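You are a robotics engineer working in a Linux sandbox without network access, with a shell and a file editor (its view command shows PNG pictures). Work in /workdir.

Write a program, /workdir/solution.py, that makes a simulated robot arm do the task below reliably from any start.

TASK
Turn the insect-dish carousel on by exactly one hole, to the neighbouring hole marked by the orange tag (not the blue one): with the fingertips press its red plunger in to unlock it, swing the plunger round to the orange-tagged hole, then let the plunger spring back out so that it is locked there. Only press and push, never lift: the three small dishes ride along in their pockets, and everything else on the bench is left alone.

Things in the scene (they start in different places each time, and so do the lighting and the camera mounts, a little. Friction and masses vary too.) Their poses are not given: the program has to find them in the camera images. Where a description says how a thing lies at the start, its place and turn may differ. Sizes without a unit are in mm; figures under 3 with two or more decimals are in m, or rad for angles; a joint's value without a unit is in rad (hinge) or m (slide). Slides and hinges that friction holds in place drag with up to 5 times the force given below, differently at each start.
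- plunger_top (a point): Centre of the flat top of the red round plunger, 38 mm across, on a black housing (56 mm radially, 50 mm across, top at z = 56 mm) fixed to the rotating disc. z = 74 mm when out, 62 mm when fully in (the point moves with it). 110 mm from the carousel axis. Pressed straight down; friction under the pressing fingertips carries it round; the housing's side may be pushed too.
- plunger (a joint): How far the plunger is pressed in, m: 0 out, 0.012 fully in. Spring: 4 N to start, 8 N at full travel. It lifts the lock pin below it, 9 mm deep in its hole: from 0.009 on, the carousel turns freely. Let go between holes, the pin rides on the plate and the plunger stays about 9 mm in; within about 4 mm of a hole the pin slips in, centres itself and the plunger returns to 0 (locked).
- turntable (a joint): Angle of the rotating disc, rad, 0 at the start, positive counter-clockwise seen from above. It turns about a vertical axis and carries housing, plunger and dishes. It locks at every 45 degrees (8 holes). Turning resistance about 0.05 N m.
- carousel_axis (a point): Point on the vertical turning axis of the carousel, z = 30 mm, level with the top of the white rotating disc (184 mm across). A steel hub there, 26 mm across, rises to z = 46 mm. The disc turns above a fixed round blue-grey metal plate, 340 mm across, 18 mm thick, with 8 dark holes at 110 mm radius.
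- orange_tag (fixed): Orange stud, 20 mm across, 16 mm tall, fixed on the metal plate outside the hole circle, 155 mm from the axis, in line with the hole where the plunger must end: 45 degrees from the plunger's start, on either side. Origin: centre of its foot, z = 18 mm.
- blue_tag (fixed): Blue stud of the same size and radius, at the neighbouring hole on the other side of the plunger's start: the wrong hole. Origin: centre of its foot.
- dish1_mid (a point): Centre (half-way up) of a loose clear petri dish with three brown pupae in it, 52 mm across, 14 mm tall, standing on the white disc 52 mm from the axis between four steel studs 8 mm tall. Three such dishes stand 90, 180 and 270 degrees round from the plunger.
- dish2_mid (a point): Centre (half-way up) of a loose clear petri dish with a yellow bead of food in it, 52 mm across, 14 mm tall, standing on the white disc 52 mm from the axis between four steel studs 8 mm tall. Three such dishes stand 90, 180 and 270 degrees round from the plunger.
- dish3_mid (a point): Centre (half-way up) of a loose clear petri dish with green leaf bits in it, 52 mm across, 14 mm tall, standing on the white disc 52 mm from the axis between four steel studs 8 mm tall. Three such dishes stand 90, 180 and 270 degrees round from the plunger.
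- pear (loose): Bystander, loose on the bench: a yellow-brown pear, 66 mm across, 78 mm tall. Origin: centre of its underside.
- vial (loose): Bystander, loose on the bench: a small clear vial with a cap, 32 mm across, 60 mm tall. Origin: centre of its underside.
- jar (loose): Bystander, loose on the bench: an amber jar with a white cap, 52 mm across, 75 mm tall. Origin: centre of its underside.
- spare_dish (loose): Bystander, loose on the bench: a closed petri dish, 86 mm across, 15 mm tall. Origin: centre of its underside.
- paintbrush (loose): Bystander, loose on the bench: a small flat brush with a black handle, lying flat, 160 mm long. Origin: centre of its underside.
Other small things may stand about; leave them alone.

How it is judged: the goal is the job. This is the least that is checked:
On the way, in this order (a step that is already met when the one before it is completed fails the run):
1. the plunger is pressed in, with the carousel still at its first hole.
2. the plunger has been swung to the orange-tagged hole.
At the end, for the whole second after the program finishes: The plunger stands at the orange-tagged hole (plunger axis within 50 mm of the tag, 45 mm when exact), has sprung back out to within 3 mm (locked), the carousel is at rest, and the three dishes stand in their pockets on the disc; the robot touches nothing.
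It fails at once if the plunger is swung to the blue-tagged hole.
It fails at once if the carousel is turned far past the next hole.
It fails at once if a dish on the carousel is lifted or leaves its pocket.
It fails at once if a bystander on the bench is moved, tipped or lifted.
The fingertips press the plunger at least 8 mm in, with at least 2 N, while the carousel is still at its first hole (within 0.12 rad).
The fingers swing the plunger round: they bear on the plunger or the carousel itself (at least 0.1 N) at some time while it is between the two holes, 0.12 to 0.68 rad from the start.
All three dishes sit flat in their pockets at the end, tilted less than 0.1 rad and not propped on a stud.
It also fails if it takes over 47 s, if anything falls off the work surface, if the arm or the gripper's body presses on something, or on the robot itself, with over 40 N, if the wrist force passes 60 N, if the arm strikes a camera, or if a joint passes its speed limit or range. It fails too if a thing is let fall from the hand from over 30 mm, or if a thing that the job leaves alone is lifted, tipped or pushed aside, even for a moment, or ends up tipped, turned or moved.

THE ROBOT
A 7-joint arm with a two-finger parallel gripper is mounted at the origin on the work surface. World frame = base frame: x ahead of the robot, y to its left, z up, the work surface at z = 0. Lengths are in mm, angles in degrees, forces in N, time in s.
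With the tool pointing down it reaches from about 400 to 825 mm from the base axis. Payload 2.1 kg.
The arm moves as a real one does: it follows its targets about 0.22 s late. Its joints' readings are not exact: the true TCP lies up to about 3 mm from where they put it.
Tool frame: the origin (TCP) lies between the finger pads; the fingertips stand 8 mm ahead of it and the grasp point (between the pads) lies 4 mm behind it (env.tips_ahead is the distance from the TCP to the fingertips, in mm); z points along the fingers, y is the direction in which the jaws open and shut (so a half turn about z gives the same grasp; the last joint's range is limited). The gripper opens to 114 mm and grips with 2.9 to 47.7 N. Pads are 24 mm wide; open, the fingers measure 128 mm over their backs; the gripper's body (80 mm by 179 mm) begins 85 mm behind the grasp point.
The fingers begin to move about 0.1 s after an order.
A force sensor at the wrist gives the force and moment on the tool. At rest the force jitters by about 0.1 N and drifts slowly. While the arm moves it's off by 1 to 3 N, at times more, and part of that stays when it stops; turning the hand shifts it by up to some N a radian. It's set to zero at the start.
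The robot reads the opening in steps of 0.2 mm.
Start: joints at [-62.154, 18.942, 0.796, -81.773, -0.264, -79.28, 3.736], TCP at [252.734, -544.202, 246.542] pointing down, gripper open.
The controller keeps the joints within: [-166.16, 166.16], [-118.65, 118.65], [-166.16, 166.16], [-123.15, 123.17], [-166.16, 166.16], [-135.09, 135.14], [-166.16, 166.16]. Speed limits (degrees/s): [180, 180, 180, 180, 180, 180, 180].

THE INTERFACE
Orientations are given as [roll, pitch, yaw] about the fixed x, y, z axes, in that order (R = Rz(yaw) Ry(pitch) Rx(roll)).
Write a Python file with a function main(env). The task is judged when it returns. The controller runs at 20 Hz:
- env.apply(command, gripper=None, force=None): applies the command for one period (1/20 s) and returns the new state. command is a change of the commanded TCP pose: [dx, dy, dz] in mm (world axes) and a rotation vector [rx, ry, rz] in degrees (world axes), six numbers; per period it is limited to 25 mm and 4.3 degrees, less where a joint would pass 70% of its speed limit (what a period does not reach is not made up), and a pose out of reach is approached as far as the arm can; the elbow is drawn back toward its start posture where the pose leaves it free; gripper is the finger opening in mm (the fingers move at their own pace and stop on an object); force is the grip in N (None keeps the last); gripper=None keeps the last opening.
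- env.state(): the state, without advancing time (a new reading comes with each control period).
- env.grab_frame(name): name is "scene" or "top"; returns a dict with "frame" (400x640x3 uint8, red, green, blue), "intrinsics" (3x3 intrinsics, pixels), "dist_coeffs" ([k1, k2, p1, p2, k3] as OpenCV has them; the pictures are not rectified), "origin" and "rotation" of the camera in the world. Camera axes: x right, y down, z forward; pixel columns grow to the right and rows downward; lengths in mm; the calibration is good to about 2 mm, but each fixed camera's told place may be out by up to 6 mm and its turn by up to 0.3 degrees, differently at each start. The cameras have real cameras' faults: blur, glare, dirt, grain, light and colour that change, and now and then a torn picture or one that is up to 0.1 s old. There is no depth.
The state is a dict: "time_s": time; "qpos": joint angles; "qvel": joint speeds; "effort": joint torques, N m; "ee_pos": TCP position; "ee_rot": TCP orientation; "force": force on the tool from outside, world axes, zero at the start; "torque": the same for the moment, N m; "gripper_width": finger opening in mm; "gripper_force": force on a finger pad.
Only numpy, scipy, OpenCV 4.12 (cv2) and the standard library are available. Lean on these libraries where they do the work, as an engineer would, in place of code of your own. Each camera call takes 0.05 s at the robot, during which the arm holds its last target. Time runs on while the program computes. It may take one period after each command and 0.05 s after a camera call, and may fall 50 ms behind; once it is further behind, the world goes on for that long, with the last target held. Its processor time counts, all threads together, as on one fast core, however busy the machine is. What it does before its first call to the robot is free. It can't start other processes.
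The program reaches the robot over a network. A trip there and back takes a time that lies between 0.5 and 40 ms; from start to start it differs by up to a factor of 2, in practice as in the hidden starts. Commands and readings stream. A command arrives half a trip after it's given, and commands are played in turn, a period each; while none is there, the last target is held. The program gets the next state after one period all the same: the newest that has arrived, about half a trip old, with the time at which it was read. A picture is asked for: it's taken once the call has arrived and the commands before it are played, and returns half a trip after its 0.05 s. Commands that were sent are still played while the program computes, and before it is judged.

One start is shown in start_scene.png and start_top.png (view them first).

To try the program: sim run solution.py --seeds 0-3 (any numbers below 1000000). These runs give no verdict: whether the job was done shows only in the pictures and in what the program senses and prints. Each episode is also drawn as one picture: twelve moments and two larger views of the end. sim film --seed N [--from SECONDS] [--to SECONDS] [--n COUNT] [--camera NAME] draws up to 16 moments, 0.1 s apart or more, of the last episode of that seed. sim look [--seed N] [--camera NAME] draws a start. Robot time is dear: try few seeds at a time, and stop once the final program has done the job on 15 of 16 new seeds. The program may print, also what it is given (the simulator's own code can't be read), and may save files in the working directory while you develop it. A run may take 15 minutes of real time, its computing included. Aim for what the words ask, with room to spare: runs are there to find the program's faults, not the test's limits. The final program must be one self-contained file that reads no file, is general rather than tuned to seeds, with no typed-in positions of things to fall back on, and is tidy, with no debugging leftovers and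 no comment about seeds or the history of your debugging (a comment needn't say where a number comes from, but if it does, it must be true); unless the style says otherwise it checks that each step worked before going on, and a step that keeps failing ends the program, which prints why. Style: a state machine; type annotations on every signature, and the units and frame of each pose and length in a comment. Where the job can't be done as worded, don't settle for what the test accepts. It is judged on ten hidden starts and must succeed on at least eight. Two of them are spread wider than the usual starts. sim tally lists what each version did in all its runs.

View /workdir/start_scene.png

View /workdir/start_top.png

```bash
cd /workdir; ls -la; sim --help; sim run --help; sim look --help; sim film --help; python3 -V; nproc
```

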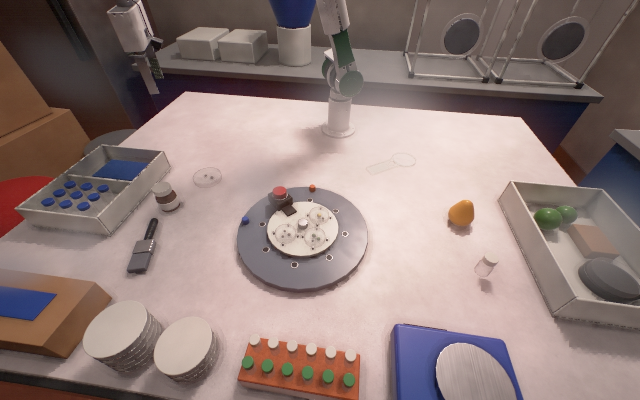

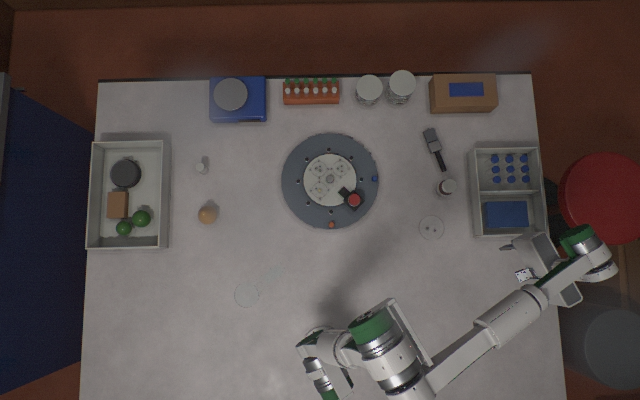

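```text
total 680
drwxr-xr-x  3 agent agent   4096 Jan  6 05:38 .
drwxr-xr-x 23 root  root    4096 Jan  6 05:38 ..
drwxr-xr-x  2 agent agent   4096 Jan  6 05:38 pics
-rw-r--r--  1 agent agent 336990 Jan  1  1970 start_scene.png
-rw-r--r--  1 agent agent 342381 Jan  1  1970 start_top.png
usage: sim [-h] {run,look,film,tally} ...

positional arguments:
  {run,look,film,tally}

options:
  -h, --help            show this help message and exit
usage: sim run [-h] [--seeds SEEDS] [--film] program

positional arguments:
  program

options:
  -h, --help     show this help message and exit
  --seeds SEEDS
  --film
usage: sim look [-h] [--seed SEED] [--camera CAMERA]

options:
  -h, --help       show this help message and exit
  --seed SEED
  --camera CAMERA
usage: sim film [-h] [--seed SEED] [--from START] [--to STOP] [--n N]
                [--camera CAMERA]

options:
  -h, --help       show this help message and exit
  --seed SEED
  --from START
  --to STOP
  --n N
  --camera CAMERA
Python 3.13.15
4
```

```bash
cd /workdir; mkdir -p data; cat > cap.py <<'E'
import numpy as np, pickle, time, os
def main(env):
    s=env.state(); print(s, env.tips_ahead, [a for a in dir(env) if not a.startswith('_')])
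    fr={n:[env.grab_frame(n) for _ in range(4)] for n in ('top','scene')}
    for n in fr:
        print(n,{k:np.round(v,3).tolist() for k,v in fr[n][0].items() if k!='frame'})
    i=len(os.listdir('data'))
    pickle.dump(fr,open(f'data/cap_{i:03d}.pkl','wb'))
    print(env.state()['time_s'])
E
sim run cap.py --seeds 0-3; ls data pics; sim look --seed 5; sim look --seed 5 --camera top; sim tally
```

```text
seed 0: ran (1.71 s)
  peaks (forces smoothed over 0.04 s; joint_speed as a share of its limit): {'wrist_N': 0.02, 'joint_speed': 0.0}
  printed:
    {'time_s': 0.0, 'qpos': array([-6.21894044e+01,  1.89420559e+01,  9.86459277e-01, -8.20177660e+01,
           -8.19542122e-03, -7.92764563e+01,  3.77003214e+00]), 'qvel': array([-0.04836652, -0.02574271, -0.06113678,  0.01437244,  0.04513834,
            0.04517006, -0.0004359 ]), 'effort': array([ 9.38392402e-02, -2.38409454e+01, -8.81258146e-01,  1.00594021e+01,
           -3.82484903e-01, -2.71029322e-01,  1.89169503e-02]), 'ee_pos': array([ 254.59778665, -541.48432883,  244.38913747]), 'ee_rot': array([-179.7038802 ,    0.25367821,  -65.0235371 ]), 'force': array([0., 0., 0.]), 'torque': array([-0.00172107, -0.00111325, -0.00258876]), 'gripper_force': 0.0, 'gripper_width': 113.55999999999999} 8.0 ['Unreachable', 'apply', 'grab_frame', 'state', 'tips_ahead']
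    top {'intrinsics': [[386.422, 0.0, 321.1], [0.0, 386.561, 199.578], [0.0, 0.0, 1.0]], 'dist_coeffs': [0.009, -0.057, -0.0, 0.0, 0.038], 'origin': [304.928, -10.554, 1324.048], 'rotation': [-170.729, -0.081, -90.419]}
    scene {'intrinsics': [[274.0, 0.0, 319.5], [0.0, 274.0, 199.5], [0.0, 0.0, 1.0]], 'dist_coeffs': [-0.008, 0.01, 0.0, 0.0, 0.0], 'origin': [1017.58, 63.859, 574.942], 'rotation': [-134.13, -0.383, 97.306]}
    0.4083
seed 1: ran (1.71 s)
  peaks (forces smoothed over 0.04 s; joint_speed as a share of its limit): {'wrist_N': 0.02, 'joint_speed': 0.0}
  printed:
    {'time_s': 0.0, 'qpos': array([-6.21890009e+01,  1.89424257e+01,  9.85896518e-01, -8.20181677e+01,
           -8.08142891e-03, -7.92753889e+01,  3.76923453e+00]), 'qvel': array([-0.04310078, -0.01236961,  0.00756503,  0.0455243 ,  0.04965848,
            0.01783676,  0.00988064]), 'effort': array([ 9.43558008e-02, -2.38371017e+01, -8.79410339e-01,  1.00639776e+01,
           -3.79060983e-01, -2.69553072e-01,  1.88567683e-02]), 'ee_pos': array([ 254.59860624, -541.48700815,  244.38238854]), 'ee_rot': array([-179.70392199,    0.25337765,  -65.02289369]), 'force': array([0., 0., 0.]), 'torque': array([ 0.00255461, -0.00584484,  0.00172925]), 'gripper_force': 0.0, 'gripper_width': 113.55999999999999} 8.0 ['Unreachable', 'apply', 'grab_frame', 'state', 'tips_ahead']
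    top {'intrinsics': [[386.422, 0.0, 321.1], [0.0, 386.561, 199.578], [0.0, 0.0, 1.0]], 'dist_coeffs': [0.009, -0.057, -0.0, 0.0, 0.038], 'origin': [287.422, 0.019, 1345.108], 'rotation': [-170.292, 0.263, -91.141]}
    scene {'intrinsics': [[274.0, 0.0, 319.5], [0.0, 274.0, 199.5], [0.0, 0.0, 1.0]], 'dist_coeffs': [-0.008, 0.01, 0.0, 0.0, 0.0], 'origin': [1020.374, 42.445, 536.568], 'rotation': [-132.273, -0.44, 93.915]}
    0.4083
seed 2: ran (1.71 s)
  peaks (forces smoothed over 0.04 s; joint_speed as a share of its limit): {'wrist_N': 0.02, 'joint_speed': 0.0}
  printed:
    {'time_s': 0.0, 'qpos': array([-6.21884577e+01,  1.89424395e+01,  9.86156052e-01, -8.20178037e+01,
           -8.52046002e-03, -7.92750652e+01,  3.76950346e+00]), 'qvel': array([ 0.0100904 ,  0.00199777, -0.00973439, -0.01187968,  0.04521322,
           -0.00053699, -0.00125048]), 'effort': array([ 9.37698984e-02, -2.38406298e+01, -8.85155054e-01,  1.00593602e+01,
           -3.81431880e-01, -2.70768456e-01,  1.47593797e-02]), 'ee_pos': array([ 254.6061531 , -541.48901422,  244.38516432]), 'ee_rot': array([-179.70422459,    0.25268194,  -65.02229566]), 'force': array([0., 0., 0.]), 'torque': array([ 0.00064337,  0.00335651, -0.00182808]), 'gripper_force': 0.0, 'gripper_width': 113.55999999999999} 8.0 ['Unreachable', 'apply', 'grab_frame', 'state', 'tips_ahead']
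    top {'intrinsics': [[386.422, 0.0, 321.1], [0.0, 386.561, 199.578], [0.0, 0.0, 1.0]], 'dist_coeffs': [0.009, -0.057, -0.0, 0.0, 0.038], 'origin': [298.851, 16.974, 1350.417], 'rotation': [-170.519, -1.424, -89.173]}
    scene {'intrinsics': [[274.0, 0.0, 319.5], [0.0, 274.0, 199.5], [0.0, 0.0, 1.0]], 'dist_coeffs': [-0.008, 0.01, 0.0, 0.0, 0.0], 'origin': [1036.889, 70.016, 560.711], 'rotation': [-133.225, 0.931, 98.14]}
    0.4083
seed 3: ran (1.71 s)
  peaks (forces smoothed over 0.04 s; joint_speed as a share of its limit): {'wrist_N': 0.02, 'joint_speed': 0.0}
  printed:
    {'time_s': 0.0, 'qpos': array([-6.21888491e+01,  1.89423669e+01,  9.85753009e-01, -8.20178495e+01,
           -7.53832016e-03, -7.92756016e+01,  3.76963070e+00]), 'qvel': array([-0.0087061 ,  0.00910469, -0.03842053, -0.00349551,  0.02776729,
           -0.03140672, -0.00594641]), 'effort': array([ 9.76722571e-02, -2.38389884e+01, -8.83148300e-01,  1.00558499e+01,
           -3.81531809e-01, -2.68537475e-01,  1.96589652e-02]), 'ee_pos': array([ 254.60188591, -541.48617355,  244.38521873]), 'ee_rot': array([-179.70342841,    0.25324895,  -65.02337549]), 'force': array([0., 0., 0.]), 'torque': array([-0.00170021, -0.00236359, -0.00361435]), 'gripper_force': 0.0, 'gripper_width': 113.55999999999999} 8.0 ['Unreachable', 'apply', 'grab_frame', 'state', 'tips_ahead']
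    top {'intrinsics': [[386.422, 0.0, 321.1], [0.0, 386.561, 199.578], [0.0, 0.0, 1.0]], 'dist_coeffs': [0.009, -0.057, -0.0, 0.0, 0.038], 'origin': [311.881, 0.176, 1351.327], 'rotation': [-172.081, 0.326, -88.67]}
    scene {'intrinsics': [[274.0, 0.0, 319.5], [0.0, 274.0, 199.5], [0.0, 0.0, 1.0]], 'dist_coeffs': [-0.008, 0.01, 0.0, 0.0, 0.0], 'origin': [1036.113, 54.575, 561.986], 'rotation': [-133.486, 0.352, 96.783]}
    0.4083
4 run
data:
cap_000.pkl
cap_001.pkl
cap_002.pkl
cap_003.pkl

pics:
picture: /workdir/pics/look_1.png
picture: /workdir/pics/look_2.png
version 1, cap.py: 4 runs, on seeds 0-3; peak wrist force 0 N, highest fall 0 mm, largest shift of a thing to be left alone 0 mm
The program as it stands hasn't run.
```

```bash
cd /workdir; cat > view.py <<'E'
import pickle,sys,cv2,numpy as np,glob
from scipy.spatial.transform import Rotation as R
def proj(f,P):
    Rm=R.from_euler('xyz',f['rotation'],degrees=True).as_matrix()
    pc=(P-np.array(f['origin']))@Rm
    return cv2.projectPoints(pc.reshape(-1,3),np.zeros(3),np.zeros(3),np.array(f['intrinsics']),np.array(f['dist_coeffs']))[0].reshape(P.shape[:-1]+(2,))
rows=[]
for p in sorted(glob.glob('data/cap_*.pkl')):
    fr=pickle.load(open(p,'rb'));row=[]
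    for n in ('top','scene'):
        f=fr[n][0];c=proj(f,np.array([[600.,0,20]]))[0].astype(int)
        im=f['frame'][max(c[1]-80,0):,max(c[0]-110,0):][:160,:220]
        row.append(cv2.resize(im,None,fx=3,fy=3,interpolation=cv2.INTER_CUBIC))
    rows.append(np.hstack(row))
cv2.imwrite('v.png',np.vstack(rows)[:,:,::-1])
E
python3 view.py
```

View /workdir/v.png

View /workdir/pics/look_1.png

View /workdir/pics/look_2.png

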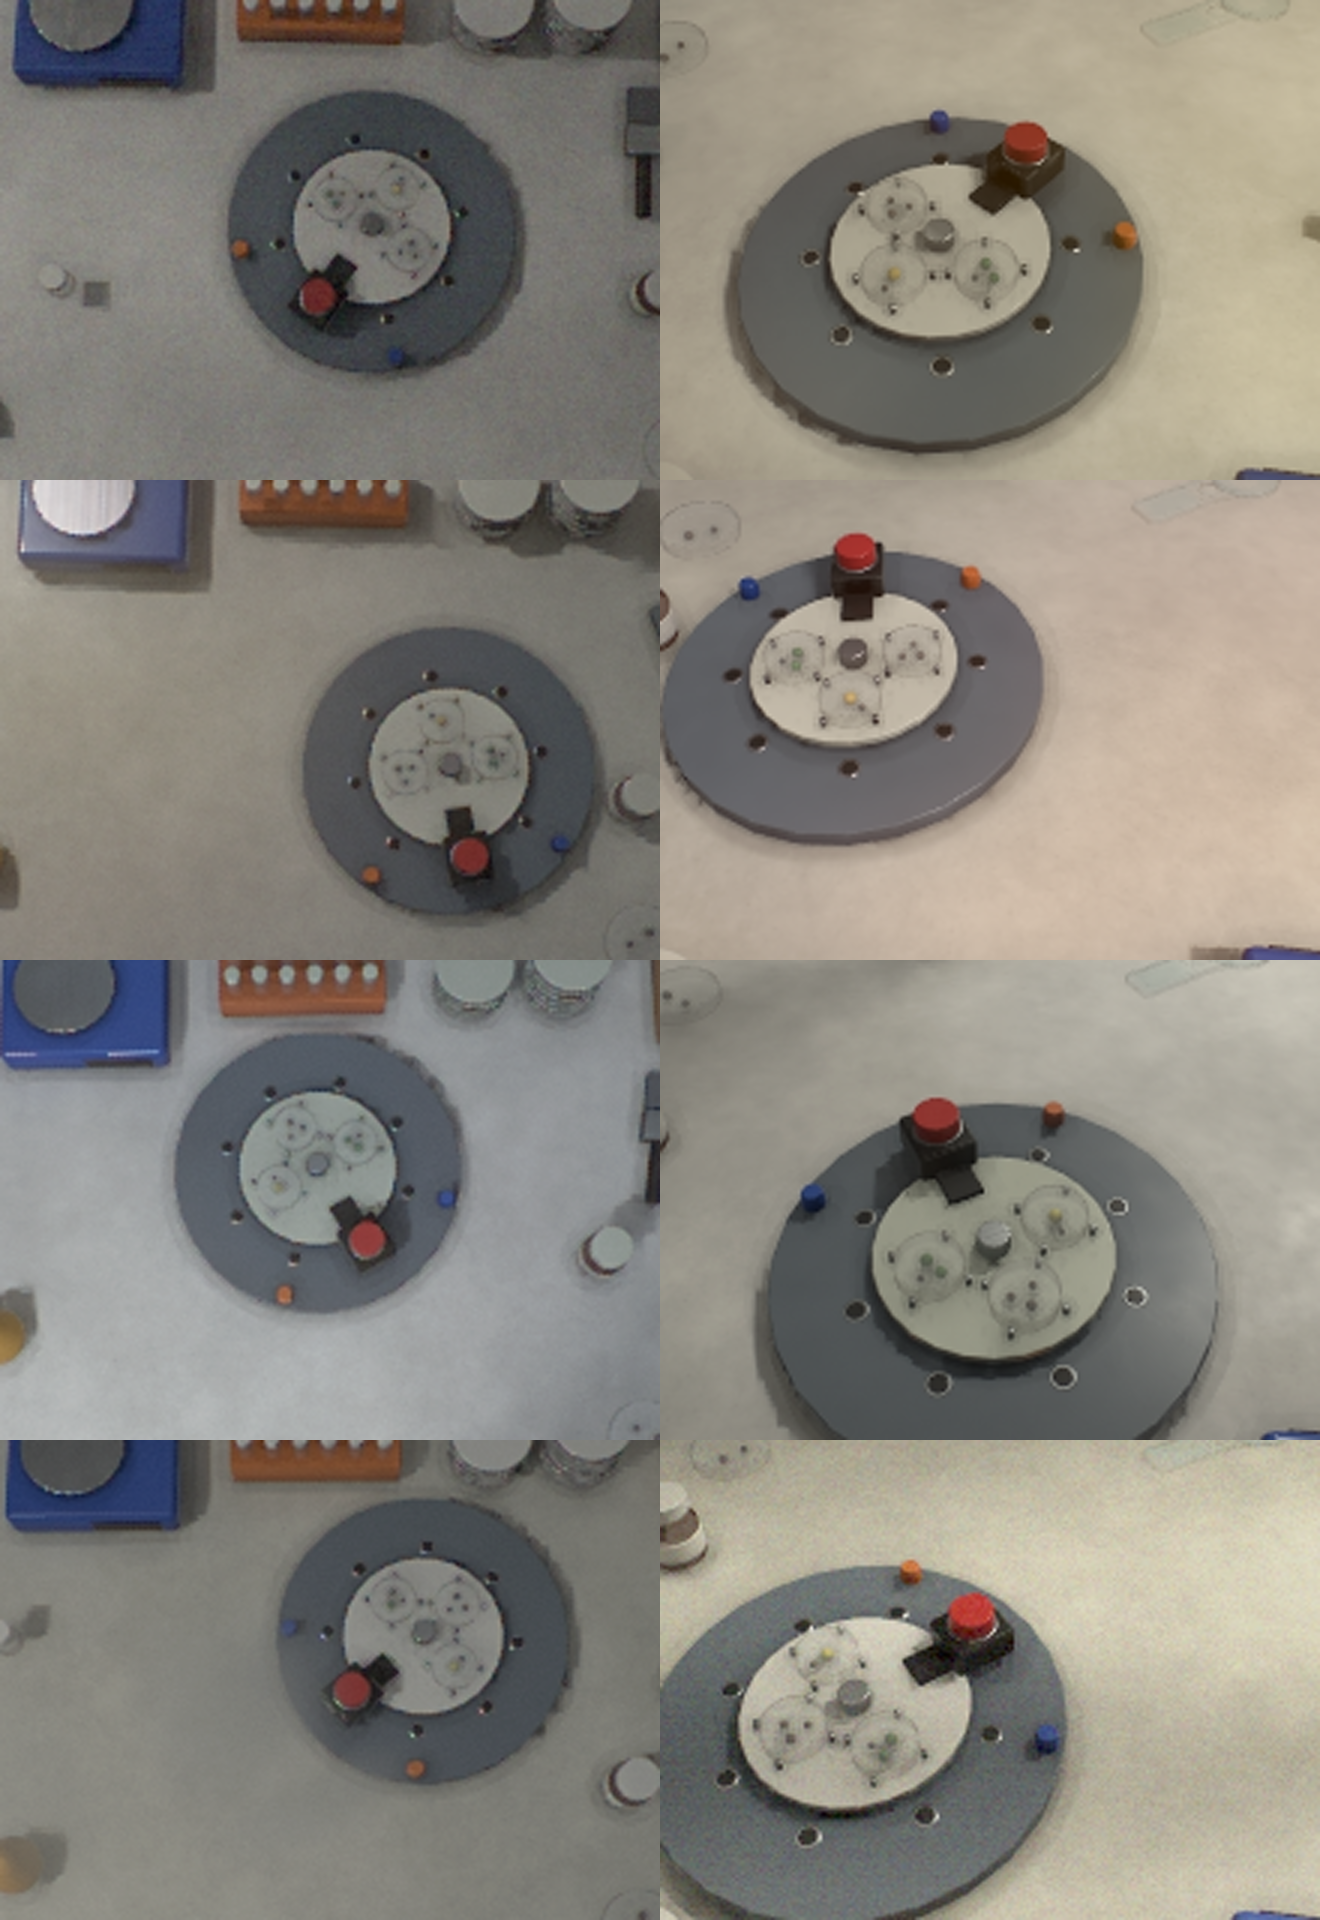

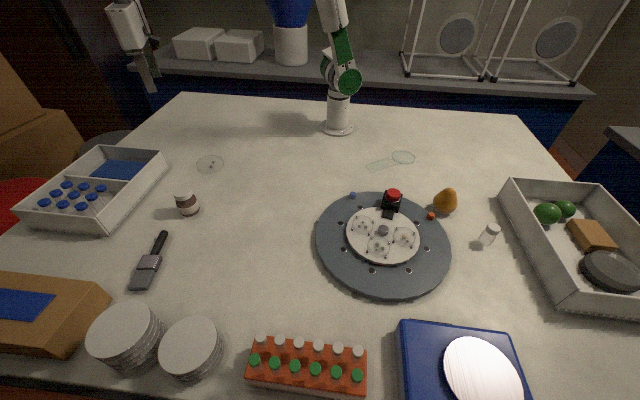

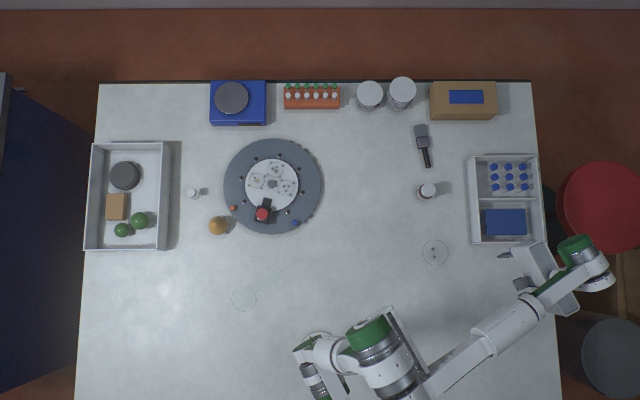

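```bash
cd /workdir; mkdir -p looks; for s in $(seq 10 33); do for c in top scene; do p=$(sim look --seed $s --camera $c | sed 's/picture: //'); mv $p looks/${c}_$s.png; done; done
python3 - <<'E'
import cv2,numpy as np
for c,(y0,y1,x0,x1) in dict(top=(110,270,200,440),scene=(150,330,170,480)).items():
    ims=[cv2.imread(f'looks/{c}_{s}.png')[y0:y1,x0:x1] for s in range(10,34)]
    m=np.vstack([np.hstack(ims[i:i+4]) for i in range(0,24,4)])
    cv2.imwrite(f'm_{c}.png',cv2.resize(m,None,fx=1.5,fy=1.5))
E
sim tally
```

View /workdir/m_top.png

View /workdir/m_scene.png

```text
version 1, cap.py: 4 runs, on seeds 0-3; peak wrist force 0 N, highest fall 0 mm, largest shift of a thing to be left alone 0 mm
The program as it stands hasn't run.
```

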